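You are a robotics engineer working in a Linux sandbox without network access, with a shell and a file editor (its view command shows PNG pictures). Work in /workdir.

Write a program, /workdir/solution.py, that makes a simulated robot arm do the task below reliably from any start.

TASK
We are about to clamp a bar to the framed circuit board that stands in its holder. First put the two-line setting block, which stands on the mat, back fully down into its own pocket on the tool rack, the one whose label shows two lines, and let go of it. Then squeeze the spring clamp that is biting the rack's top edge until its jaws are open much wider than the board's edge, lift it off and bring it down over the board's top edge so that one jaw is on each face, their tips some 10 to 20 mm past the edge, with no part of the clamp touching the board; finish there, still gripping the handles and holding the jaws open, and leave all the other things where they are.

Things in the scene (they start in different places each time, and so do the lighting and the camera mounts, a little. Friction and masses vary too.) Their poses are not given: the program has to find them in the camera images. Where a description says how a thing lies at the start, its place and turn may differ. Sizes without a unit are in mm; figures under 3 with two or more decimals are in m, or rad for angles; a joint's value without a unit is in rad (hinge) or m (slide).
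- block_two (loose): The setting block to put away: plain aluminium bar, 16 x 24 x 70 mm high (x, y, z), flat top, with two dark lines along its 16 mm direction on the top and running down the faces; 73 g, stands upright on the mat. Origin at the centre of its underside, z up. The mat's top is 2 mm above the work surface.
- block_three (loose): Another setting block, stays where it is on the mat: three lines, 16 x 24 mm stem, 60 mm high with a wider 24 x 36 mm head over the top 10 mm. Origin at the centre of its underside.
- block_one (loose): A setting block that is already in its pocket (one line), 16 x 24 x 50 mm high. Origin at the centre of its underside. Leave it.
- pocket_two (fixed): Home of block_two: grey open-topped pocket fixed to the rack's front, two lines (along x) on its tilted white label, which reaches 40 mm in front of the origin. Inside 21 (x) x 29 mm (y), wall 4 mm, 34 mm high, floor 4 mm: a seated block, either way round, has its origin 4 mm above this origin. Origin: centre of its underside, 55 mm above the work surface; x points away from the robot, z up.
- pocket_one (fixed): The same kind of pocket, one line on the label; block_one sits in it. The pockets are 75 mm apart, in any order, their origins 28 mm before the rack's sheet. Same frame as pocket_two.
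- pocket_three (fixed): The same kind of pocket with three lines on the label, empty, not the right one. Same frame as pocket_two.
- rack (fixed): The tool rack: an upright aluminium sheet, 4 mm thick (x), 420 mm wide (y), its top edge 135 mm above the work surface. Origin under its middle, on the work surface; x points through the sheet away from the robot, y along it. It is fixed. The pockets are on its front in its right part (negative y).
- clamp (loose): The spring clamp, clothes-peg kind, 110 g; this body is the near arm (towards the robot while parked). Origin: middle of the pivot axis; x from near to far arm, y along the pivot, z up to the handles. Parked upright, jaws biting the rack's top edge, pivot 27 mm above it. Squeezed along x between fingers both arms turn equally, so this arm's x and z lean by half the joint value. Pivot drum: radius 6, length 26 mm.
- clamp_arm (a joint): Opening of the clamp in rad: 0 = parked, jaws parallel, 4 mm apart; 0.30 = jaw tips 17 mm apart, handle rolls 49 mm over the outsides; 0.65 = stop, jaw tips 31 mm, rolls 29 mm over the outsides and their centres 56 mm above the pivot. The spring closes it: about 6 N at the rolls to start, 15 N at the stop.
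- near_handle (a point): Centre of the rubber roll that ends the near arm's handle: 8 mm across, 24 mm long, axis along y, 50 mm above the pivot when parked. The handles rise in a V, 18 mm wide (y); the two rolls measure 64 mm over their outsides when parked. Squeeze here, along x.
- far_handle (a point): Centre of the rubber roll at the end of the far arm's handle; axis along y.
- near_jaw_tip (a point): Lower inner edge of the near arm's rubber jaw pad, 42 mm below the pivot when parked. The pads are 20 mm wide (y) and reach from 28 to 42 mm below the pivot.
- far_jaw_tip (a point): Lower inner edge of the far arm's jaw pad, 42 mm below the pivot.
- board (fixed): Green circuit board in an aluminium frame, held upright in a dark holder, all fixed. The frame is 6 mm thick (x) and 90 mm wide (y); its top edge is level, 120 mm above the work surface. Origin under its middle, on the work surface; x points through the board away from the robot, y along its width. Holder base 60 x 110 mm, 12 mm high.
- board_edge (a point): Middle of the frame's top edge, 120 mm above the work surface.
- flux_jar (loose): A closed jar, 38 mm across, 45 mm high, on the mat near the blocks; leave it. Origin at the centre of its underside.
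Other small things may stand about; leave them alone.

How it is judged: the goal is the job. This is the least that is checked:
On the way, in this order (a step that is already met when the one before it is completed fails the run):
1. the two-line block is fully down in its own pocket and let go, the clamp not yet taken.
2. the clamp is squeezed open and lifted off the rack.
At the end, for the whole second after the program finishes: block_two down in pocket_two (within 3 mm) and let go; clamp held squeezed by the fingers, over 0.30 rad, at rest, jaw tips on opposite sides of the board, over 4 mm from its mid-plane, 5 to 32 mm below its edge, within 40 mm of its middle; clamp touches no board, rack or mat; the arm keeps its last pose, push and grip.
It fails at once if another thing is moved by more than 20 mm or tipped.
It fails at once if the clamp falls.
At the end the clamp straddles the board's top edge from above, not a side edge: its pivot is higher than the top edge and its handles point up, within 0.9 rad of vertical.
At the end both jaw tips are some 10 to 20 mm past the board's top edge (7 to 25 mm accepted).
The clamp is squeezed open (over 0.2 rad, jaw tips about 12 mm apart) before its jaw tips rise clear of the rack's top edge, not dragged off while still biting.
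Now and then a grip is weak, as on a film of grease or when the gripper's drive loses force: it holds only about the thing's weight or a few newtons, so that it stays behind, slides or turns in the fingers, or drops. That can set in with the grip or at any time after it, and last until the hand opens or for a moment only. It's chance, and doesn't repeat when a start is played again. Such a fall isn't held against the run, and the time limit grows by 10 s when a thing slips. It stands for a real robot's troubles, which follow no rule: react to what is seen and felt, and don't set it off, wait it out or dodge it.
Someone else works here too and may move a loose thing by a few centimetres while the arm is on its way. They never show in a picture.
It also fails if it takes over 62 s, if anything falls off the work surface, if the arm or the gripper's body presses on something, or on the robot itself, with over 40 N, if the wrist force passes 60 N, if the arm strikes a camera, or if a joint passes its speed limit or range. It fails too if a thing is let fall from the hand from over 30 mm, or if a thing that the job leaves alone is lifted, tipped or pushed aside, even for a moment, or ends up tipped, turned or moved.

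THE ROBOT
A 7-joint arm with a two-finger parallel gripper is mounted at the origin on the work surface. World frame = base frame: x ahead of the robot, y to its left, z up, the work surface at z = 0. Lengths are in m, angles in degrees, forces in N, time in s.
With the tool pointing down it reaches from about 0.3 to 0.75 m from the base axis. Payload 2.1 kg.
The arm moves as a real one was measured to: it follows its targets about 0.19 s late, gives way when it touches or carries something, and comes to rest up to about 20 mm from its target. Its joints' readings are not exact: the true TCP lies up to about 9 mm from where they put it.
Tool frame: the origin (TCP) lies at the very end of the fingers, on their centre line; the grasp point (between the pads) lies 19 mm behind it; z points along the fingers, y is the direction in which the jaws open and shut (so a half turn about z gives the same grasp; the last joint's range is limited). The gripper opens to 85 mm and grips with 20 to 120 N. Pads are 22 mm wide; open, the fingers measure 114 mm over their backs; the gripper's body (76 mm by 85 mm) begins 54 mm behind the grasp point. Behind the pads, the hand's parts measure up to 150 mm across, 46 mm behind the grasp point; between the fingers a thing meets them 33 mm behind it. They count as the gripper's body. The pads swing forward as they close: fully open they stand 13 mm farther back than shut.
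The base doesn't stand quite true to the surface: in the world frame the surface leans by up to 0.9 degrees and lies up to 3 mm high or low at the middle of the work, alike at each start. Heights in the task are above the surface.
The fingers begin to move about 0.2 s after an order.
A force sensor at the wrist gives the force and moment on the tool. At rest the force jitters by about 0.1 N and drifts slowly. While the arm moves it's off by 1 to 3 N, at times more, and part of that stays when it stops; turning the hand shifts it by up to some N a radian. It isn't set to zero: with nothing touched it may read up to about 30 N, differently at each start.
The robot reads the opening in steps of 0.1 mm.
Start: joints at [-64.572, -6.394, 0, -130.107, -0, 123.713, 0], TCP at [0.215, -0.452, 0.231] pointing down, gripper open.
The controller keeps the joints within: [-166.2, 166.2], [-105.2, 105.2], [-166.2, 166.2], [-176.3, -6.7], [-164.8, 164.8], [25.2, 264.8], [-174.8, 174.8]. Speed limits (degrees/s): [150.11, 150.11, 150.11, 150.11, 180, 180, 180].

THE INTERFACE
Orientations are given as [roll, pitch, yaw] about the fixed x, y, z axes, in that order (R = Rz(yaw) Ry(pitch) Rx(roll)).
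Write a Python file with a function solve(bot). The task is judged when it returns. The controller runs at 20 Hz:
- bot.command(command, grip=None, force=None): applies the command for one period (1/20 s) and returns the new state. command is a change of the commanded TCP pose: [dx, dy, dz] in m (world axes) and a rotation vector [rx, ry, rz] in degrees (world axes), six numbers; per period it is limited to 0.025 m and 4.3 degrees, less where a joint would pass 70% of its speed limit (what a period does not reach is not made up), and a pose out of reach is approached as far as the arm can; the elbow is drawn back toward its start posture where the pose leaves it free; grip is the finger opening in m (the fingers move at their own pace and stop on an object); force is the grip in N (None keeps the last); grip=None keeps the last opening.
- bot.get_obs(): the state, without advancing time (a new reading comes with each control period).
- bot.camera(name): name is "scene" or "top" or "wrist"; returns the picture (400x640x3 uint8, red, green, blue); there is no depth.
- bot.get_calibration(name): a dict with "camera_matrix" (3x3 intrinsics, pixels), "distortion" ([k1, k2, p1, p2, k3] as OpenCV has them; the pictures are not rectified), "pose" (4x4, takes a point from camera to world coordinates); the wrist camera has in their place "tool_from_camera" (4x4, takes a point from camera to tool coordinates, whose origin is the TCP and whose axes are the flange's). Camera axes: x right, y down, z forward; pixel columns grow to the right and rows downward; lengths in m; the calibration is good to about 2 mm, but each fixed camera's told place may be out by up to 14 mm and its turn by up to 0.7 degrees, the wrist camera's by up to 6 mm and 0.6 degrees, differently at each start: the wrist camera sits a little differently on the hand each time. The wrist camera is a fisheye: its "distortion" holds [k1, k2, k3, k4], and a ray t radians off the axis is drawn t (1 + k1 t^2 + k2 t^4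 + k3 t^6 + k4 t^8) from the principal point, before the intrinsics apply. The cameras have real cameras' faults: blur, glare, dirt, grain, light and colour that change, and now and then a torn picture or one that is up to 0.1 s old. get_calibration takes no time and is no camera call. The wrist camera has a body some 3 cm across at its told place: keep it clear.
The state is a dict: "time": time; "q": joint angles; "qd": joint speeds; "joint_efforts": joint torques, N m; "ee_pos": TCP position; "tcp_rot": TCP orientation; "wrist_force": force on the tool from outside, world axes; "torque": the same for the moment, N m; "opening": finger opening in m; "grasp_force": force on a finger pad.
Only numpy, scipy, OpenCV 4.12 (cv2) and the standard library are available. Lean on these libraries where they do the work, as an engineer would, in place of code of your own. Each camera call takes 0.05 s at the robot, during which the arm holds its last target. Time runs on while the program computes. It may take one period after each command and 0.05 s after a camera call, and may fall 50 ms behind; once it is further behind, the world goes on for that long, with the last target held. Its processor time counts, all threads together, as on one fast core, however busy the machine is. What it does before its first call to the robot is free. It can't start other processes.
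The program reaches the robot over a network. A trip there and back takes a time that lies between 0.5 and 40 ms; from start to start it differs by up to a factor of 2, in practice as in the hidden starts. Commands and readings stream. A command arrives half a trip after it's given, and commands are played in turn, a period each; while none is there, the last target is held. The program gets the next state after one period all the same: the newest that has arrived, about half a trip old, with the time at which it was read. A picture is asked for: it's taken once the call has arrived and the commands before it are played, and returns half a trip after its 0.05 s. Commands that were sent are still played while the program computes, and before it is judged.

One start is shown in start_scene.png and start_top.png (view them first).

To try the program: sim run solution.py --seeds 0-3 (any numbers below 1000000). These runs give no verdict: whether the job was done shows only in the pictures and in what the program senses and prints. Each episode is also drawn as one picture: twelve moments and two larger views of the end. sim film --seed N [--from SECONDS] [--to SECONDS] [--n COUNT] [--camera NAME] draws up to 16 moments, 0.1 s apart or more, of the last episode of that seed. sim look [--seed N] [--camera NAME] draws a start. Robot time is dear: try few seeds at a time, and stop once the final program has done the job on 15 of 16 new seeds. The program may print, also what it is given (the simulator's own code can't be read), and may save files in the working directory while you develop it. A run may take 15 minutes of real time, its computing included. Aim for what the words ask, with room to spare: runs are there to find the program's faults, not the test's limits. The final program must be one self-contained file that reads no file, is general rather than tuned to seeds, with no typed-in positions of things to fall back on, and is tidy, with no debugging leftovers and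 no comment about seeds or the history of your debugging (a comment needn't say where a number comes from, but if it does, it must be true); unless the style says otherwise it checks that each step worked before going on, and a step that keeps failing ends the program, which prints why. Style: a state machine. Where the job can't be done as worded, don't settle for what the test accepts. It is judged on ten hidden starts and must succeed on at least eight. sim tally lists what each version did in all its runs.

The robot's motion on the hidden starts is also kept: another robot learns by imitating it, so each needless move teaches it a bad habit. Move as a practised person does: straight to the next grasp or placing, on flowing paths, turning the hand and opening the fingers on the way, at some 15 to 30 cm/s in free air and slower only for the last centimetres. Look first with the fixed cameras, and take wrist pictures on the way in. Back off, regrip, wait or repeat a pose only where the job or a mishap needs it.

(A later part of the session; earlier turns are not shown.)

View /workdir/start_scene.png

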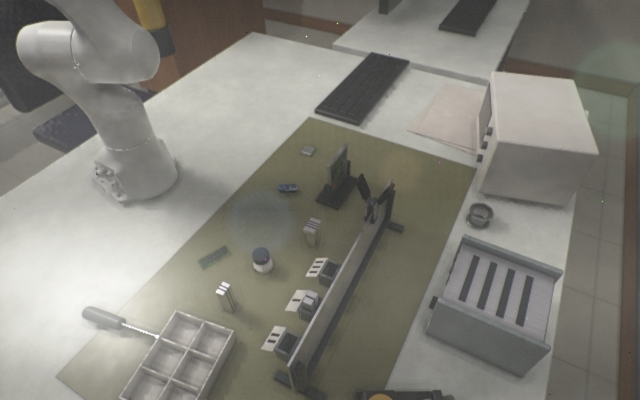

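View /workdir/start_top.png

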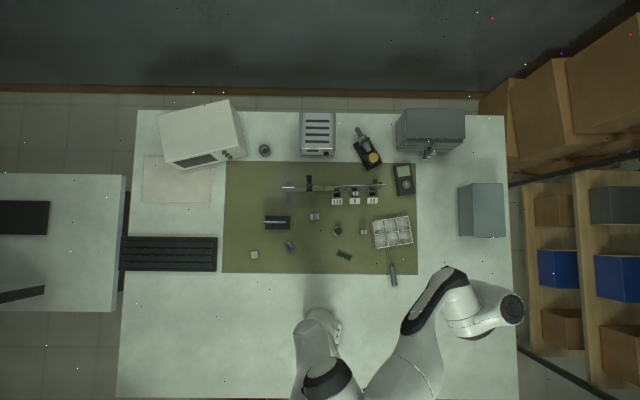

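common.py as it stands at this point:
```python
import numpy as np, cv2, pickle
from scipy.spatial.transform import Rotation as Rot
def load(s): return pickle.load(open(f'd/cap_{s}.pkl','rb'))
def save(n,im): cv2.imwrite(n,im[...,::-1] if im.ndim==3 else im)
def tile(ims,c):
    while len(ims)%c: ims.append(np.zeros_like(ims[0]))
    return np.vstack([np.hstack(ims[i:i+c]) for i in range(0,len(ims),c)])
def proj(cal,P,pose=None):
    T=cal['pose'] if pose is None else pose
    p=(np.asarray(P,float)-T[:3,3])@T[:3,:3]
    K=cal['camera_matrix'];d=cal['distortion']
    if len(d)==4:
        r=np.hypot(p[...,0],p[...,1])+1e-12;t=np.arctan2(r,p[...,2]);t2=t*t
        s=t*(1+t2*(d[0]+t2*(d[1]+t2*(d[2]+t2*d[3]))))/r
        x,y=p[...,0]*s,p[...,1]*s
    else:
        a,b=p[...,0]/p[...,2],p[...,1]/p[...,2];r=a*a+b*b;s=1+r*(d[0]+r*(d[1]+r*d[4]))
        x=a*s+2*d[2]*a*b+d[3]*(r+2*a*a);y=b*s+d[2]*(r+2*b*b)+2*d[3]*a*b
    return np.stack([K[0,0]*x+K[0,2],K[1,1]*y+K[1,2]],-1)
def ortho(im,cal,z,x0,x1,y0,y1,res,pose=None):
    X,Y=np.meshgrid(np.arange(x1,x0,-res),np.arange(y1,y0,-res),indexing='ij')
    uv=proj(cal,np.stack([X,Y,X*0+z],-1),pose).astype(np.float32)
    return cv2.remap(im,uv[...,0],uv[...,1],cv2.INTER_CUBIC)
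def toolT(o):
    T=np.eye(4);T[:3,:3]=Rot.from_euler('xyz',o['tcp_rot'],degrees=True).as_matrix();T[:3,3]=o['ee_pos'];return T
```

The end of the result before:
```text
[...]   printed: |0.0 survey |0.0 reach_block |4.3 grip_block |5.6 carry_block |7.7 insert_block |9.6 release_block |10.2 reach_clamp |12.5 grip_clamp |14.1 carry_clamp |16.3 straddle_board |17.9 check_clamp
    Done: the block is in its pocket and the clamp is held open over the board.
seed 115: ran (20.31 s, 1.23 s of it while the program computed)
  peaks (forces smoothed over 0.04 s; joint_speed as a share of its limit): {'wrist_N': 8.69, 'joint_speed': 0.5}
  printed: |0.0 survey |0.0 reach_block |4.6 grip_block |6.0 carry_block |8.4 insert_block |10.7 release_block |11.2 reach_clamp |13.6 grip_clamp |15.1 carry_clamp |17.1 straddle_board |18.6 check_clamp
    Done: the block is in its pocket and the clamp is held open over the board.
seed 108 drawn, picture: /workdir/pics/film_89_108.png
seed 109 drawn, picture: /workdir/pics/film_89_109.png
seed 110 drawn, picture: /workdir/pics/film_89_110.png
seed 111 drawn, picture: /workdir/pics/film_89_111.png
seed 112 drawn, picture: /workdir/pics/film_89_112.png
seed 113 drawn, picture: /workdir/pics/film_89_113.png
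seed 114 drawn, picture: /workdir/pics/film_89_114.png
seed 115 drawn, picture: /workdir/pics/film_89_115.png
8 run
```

```bash
cd /workdir; cat > t15.py <<'E'
import cv2,glob,numpy as np
from common import tile
W=[];T=[]
for s in range(100,116):
    im=cv2.imread(glob.glob(f'pics/film_*_{s}.png')[0])
    for L,c,sz in((W,im[835:975,250:380],(440,474)),(T,im[850:950,850:1000],(480,320))):
        c=cv2.resize(c,sz,interpolation=cv2.INTER_CUBIC);c=(255*np.clip(c/np.percentile(c,99.5),0,1)**.6).astype(np.uint8);cv2.putText(c,str(s),(4,22),0,.8,(0,255,255),2);L.append(c)
cv2.imwrite('a.png',tile(W,4));cv2.imwrite('b.png',tile(T,4))
E
python3 t15.py; sim tally | tail -25
```

View /workdir/a.png

View /workdir/b.png

```text
versions 1-3: 19 runs
version 4, dev.py: 1 runs, on seeds 3; peak wrist force 4 N, highest fall 0 mm, largest shift of a thing to be left alone 0 mm
version 5, dev.py: 16 runs, on seeds 0-15; peak wrist force 9 N, highest fall 0 mm, largest shift of a thing to be left alone 0 mm
version 6, dev.py: 8 runs, on seeds 16-23; peak wrist force 21 N, highest fall 0 mm, largest shift of a thing to be left alone 1 mm
version 7, dev.py: 13 runs, on seeds 16,24-35; peak wrist force 21 N, highest fall 0 mm, largest shift of a thing to be left alone 1 mm
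version 8, dev.py: 9 runs, on seeds 35-43; peak wrist force 9 N, highest fall 0 mm, largest shift of a thing to be left alone 0 mm
version 9, dev.py: 1 runs, on seeds 44; peak wrist force 5 N, highest fall 0 mm, largest shift of a thing to be left alone 0 mm
version 10, dev.py: 1 runs, on seeds 45; peak wrist force 8 N, highest fall 90 mm, largest shift of a thing to be left alone 0 mm
version 11, dev.py: 3 runs, on seeds 46-48; peak wrist force 26 N, highest fall 67 mm, largest shift of a thing to be left alone 0 mm
version 12, dev.py: 1 runs, on seeds 44; peak wrist force 8 N, highest fall 0 mm, largest shift of a thing to be left alone 0 mm
version 13, dev.py: 1 runs, on seeds 45; peak wrist force 8 N, highest fall 0 mm, largest shift of a thing to be left alone 0 mm
version 14, solution.py: 8 runs, on seeds 100-107; peak wrist force 8 N, highest fall 0 mm, largest shift of a thing to be left alone 56 mm
version 15, solution.py as it stands: 8 runs, on seeds 108-115; peak wrist force 10 N, highest fall 0 mm, largest shift of a thing to be left alone 0 mm
```

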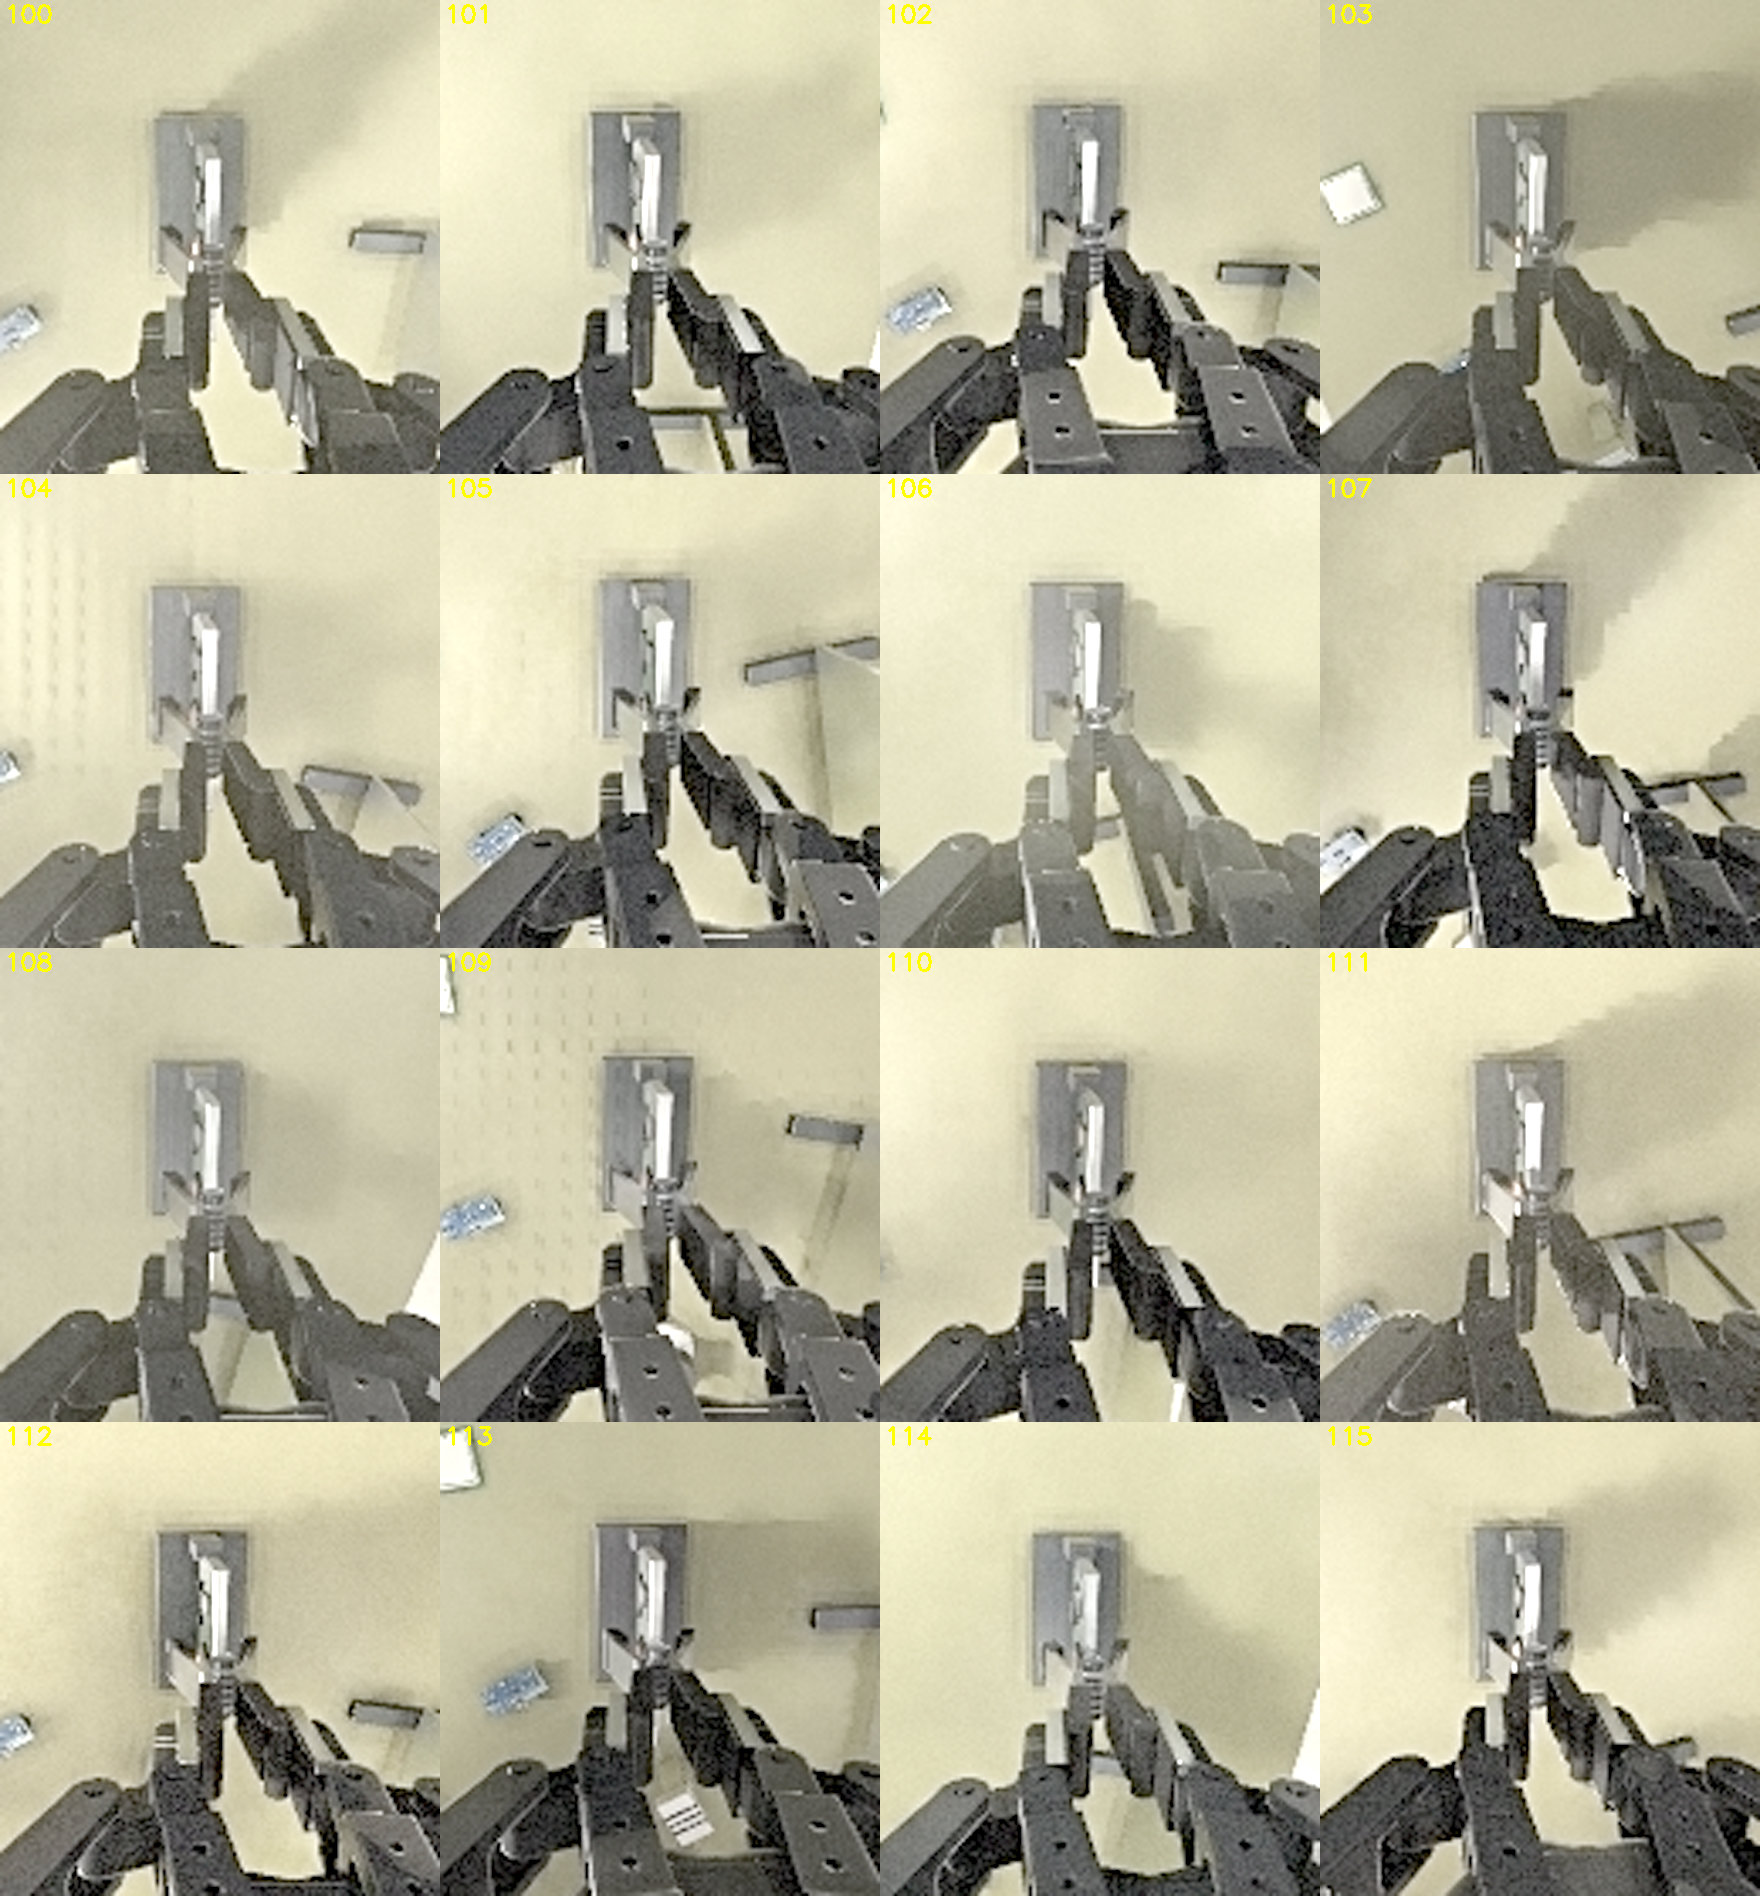

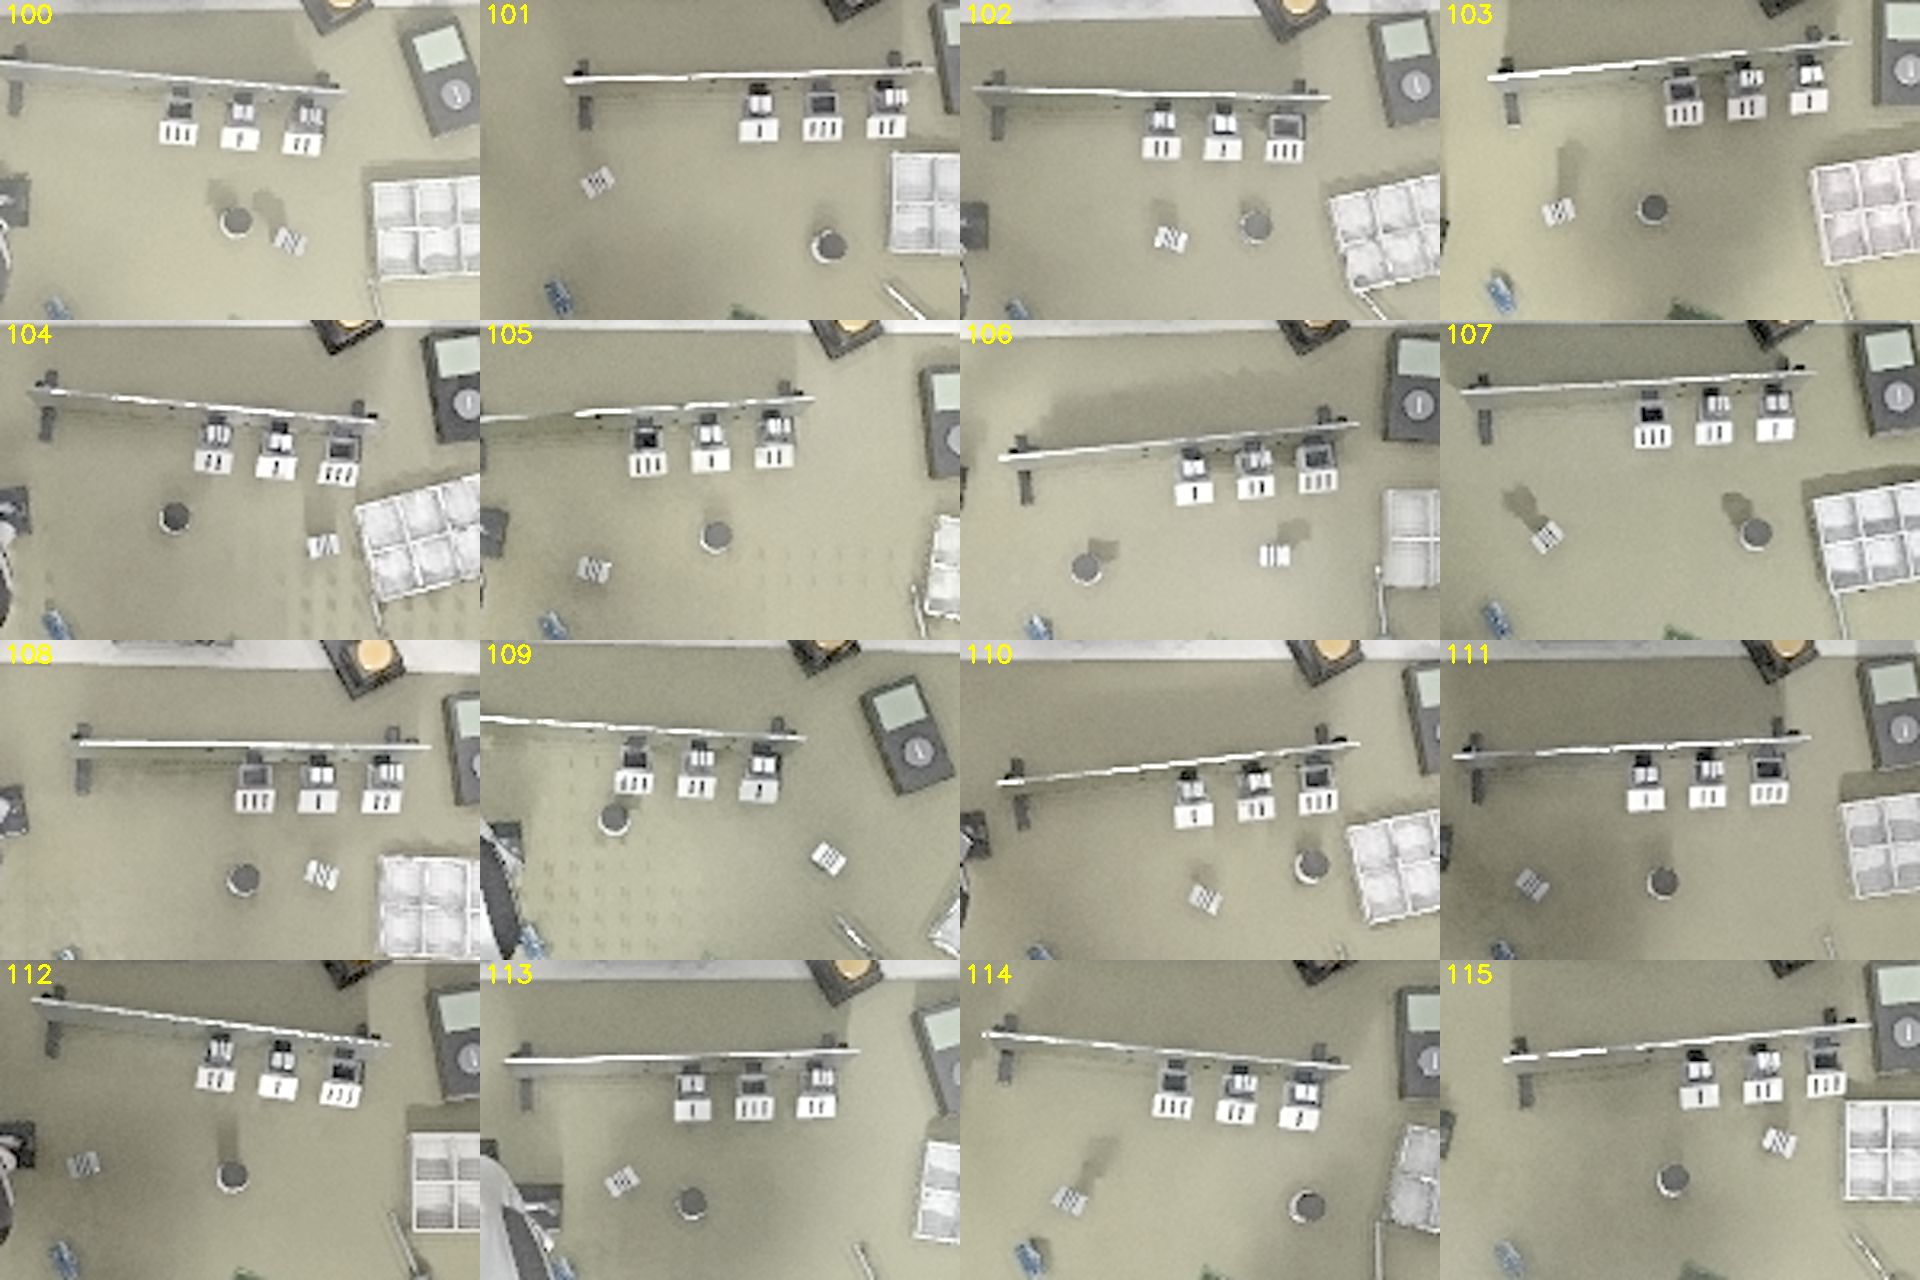

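```bash
cd /workdir; cat > t16.py <<'E'
import cv2,glob,numpy as np
from common import tile
W=[]
for s in range(100,108):
    im=cv2.imread(glob.glob(f'pics/film_*_{s}.png')[0])
    for k in (0,1,11):
        c=cv2.resize(im[k//4*225+50:k//4*225+225,k%4*300:k%4*300+300],None,fx=2,fy=2,interpolation=cv2.INTER_CUBIC);cv2.putText(c,f'{s} #{k}',(4,22),0,.8,(0,255,255),2);W.append(c)
cv2.imwrite('a.png',tile(W[:12],3));cv2.imwrite('b.png',tile(W[12:],3))
E
python3 t16.py; sim tally --help 2>&1 | head
```

View /workdir/a.png

View /workdir/b.png

```text
usage: sim tally [-h] [program]

positional arguments:
  program

options:
  -h, --help  show this help message and exit
```

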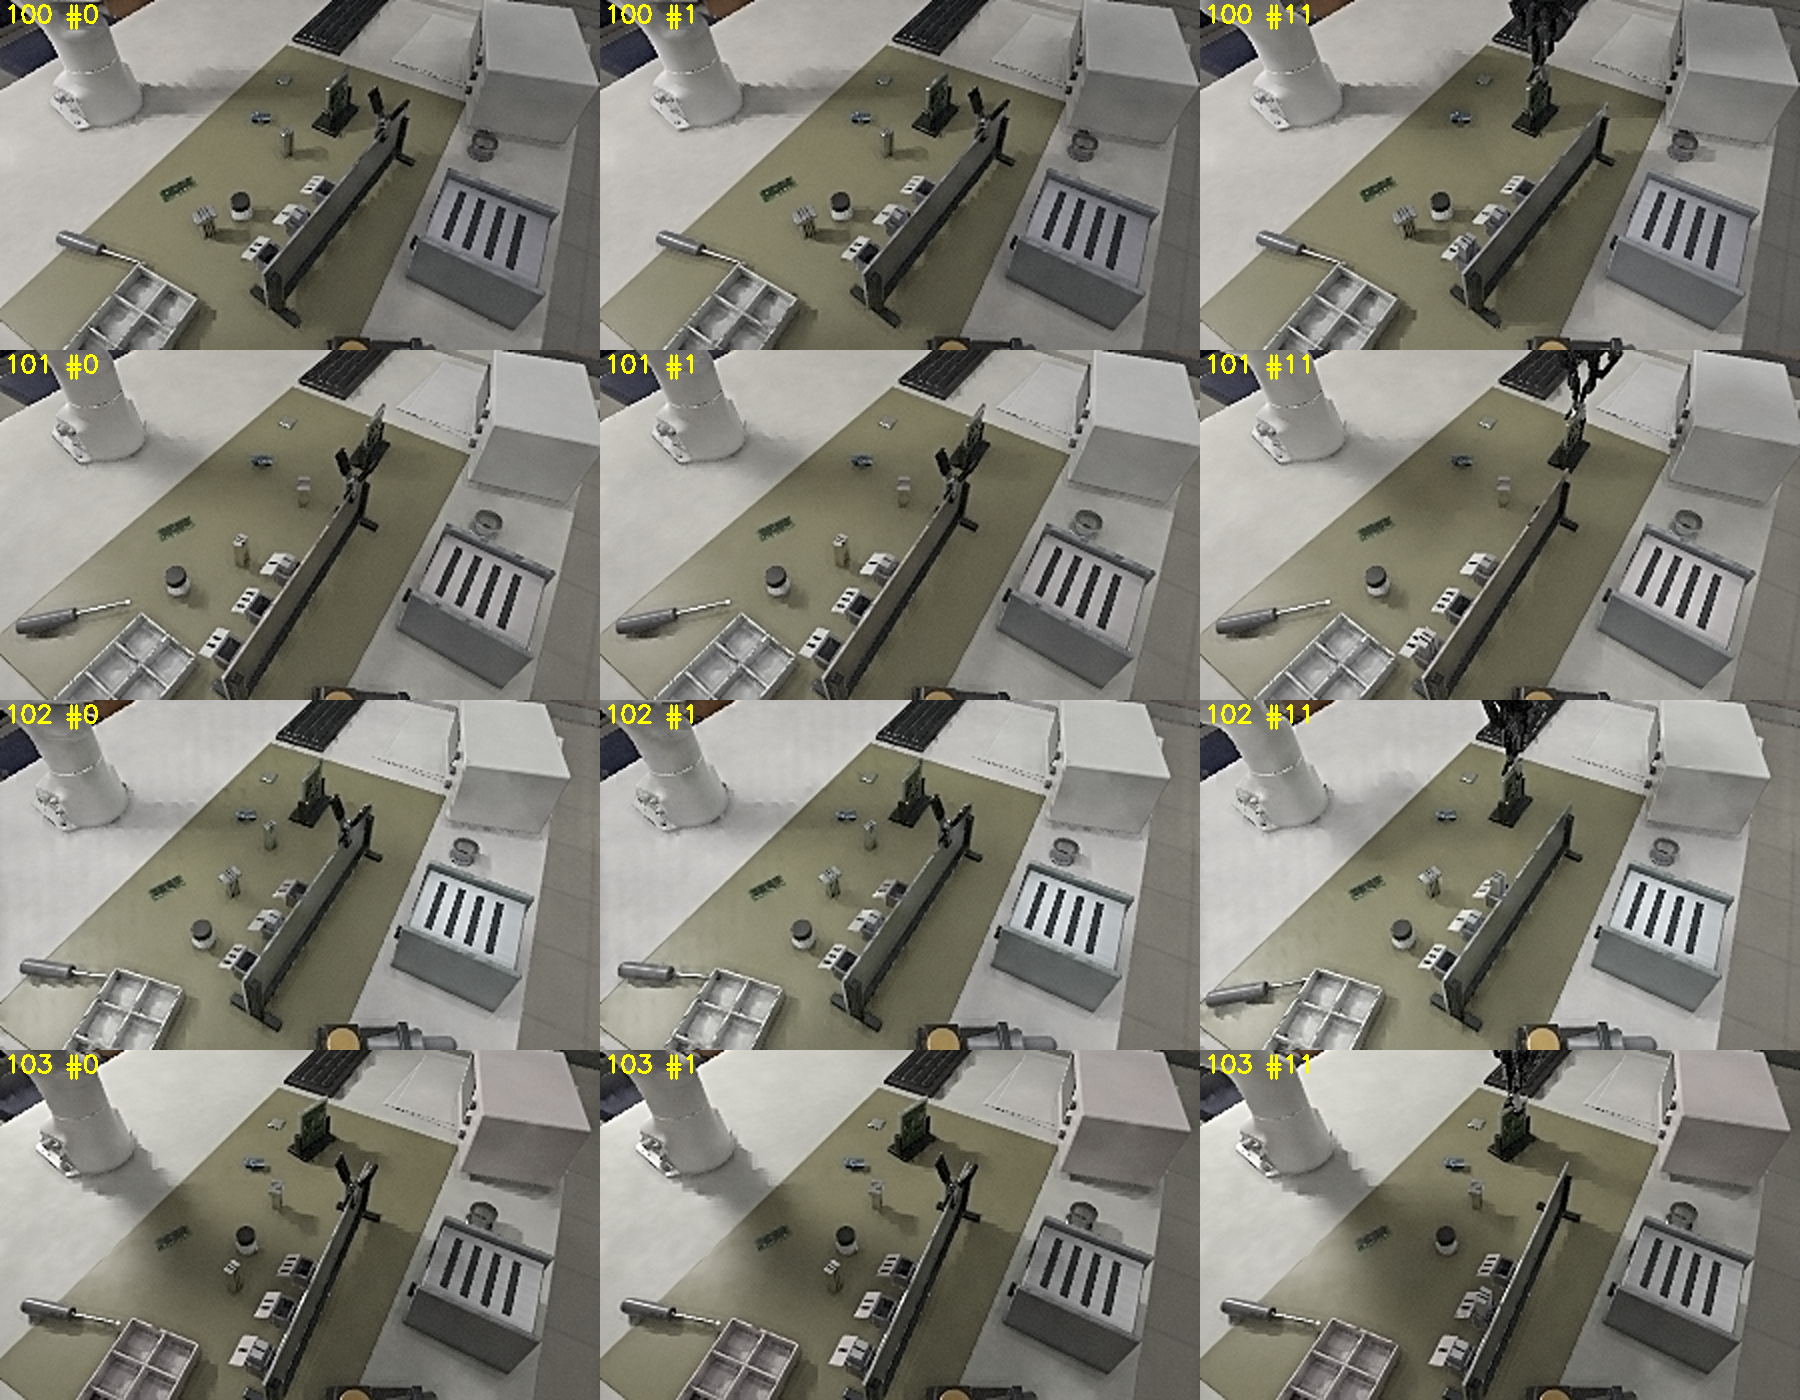

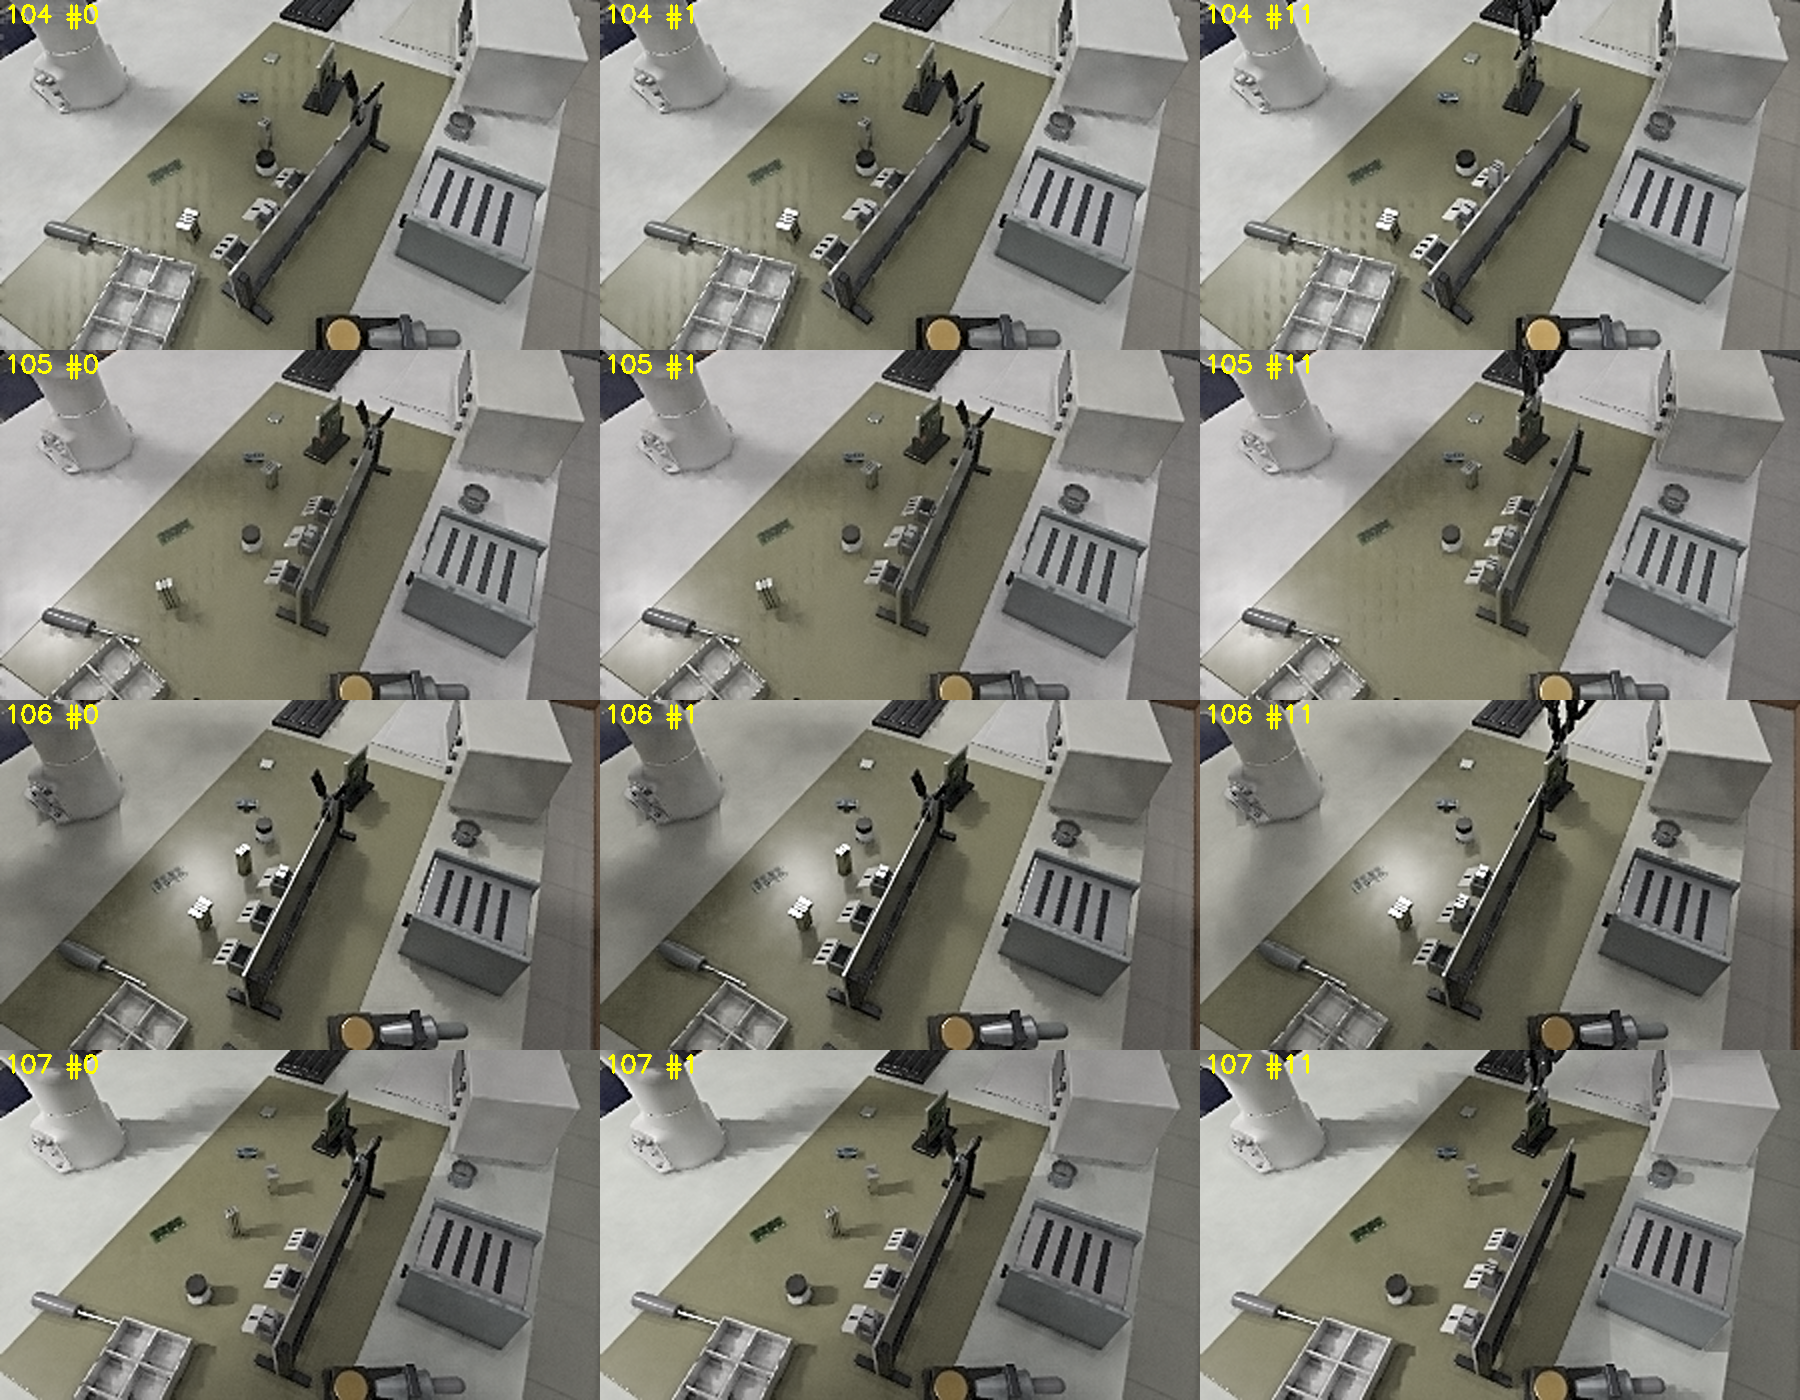

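```bash
cd /workdir; sim film --seed 102 --from 0 --to 21 --n 16 --camera top
```

```text
picture: /workdir/pics/part_2_102.png
```

View /workdir/pics/part_2_102.png

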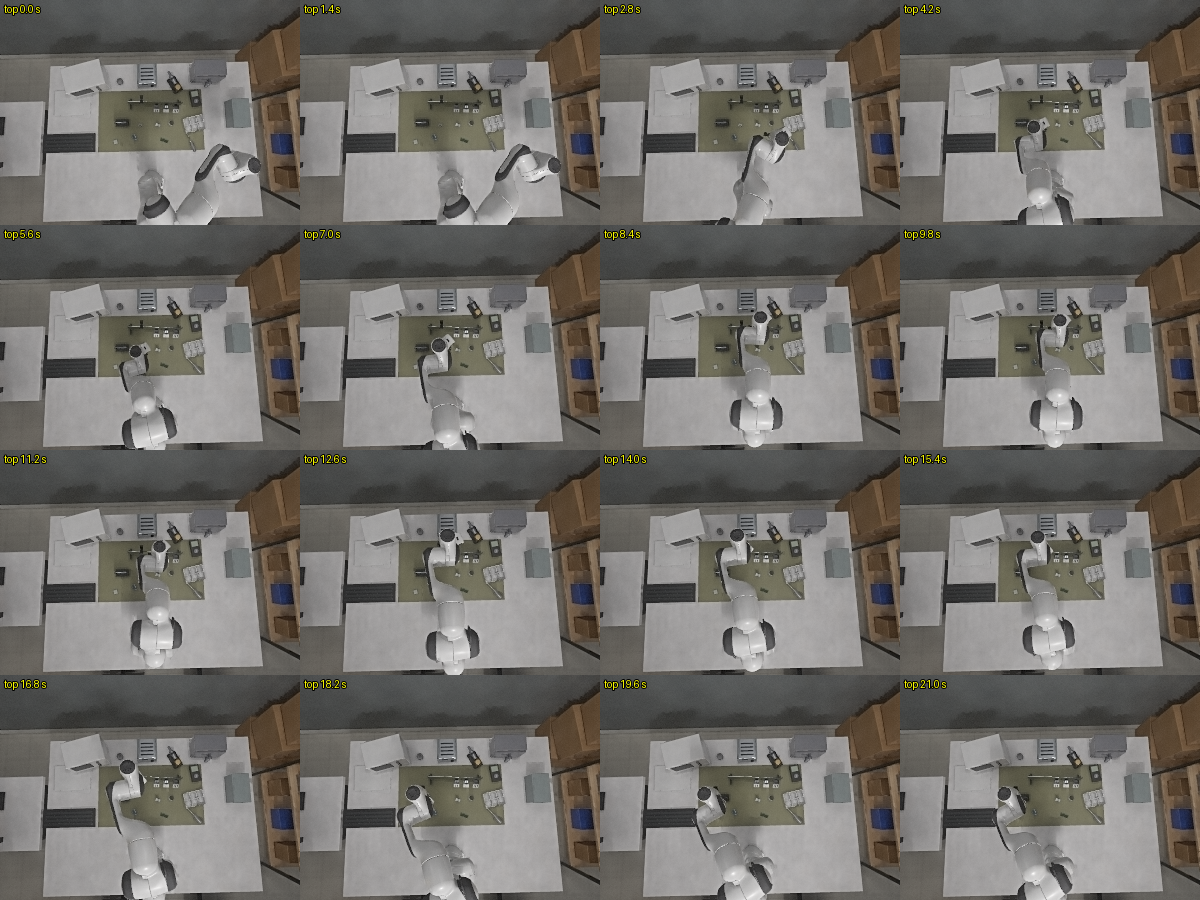

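```bash
cd /workdir; cat > still.py <<'E'
def solve(bot):
    for _ in range(160):
        bot.command([0] * 6)
E
sim run still.py --seeds 102; sim tally | tail -3
```

```text
seed 102: ran (9.3 s)
  peaks (forces smoothed over 0.04 s; joint_speed as a share of its limit): {'wrist_N': 0.08, 'joint_speed': 0.0}
seed 102 drawn, picture: /workdir/pics/film_90_102.png
1 run
version 14, solution.py: 8 runs, on seeds 100-107; peak wrist force 8 N, highest fall 0 mm, largest shift of a thing to be left alone 56 mm
version 15, solution.py as it stands: 8 runs, on seeds 108-115; peak wrist force 10 N, highest fall 0 mm, largest shift of a thing to be left alone 0 mm
version 16, still.py: 1 runs, on seeds 102; peak wrist force 0 N, highest fall 0 mm, largest shift of a thing to be left alone 56 mm
```

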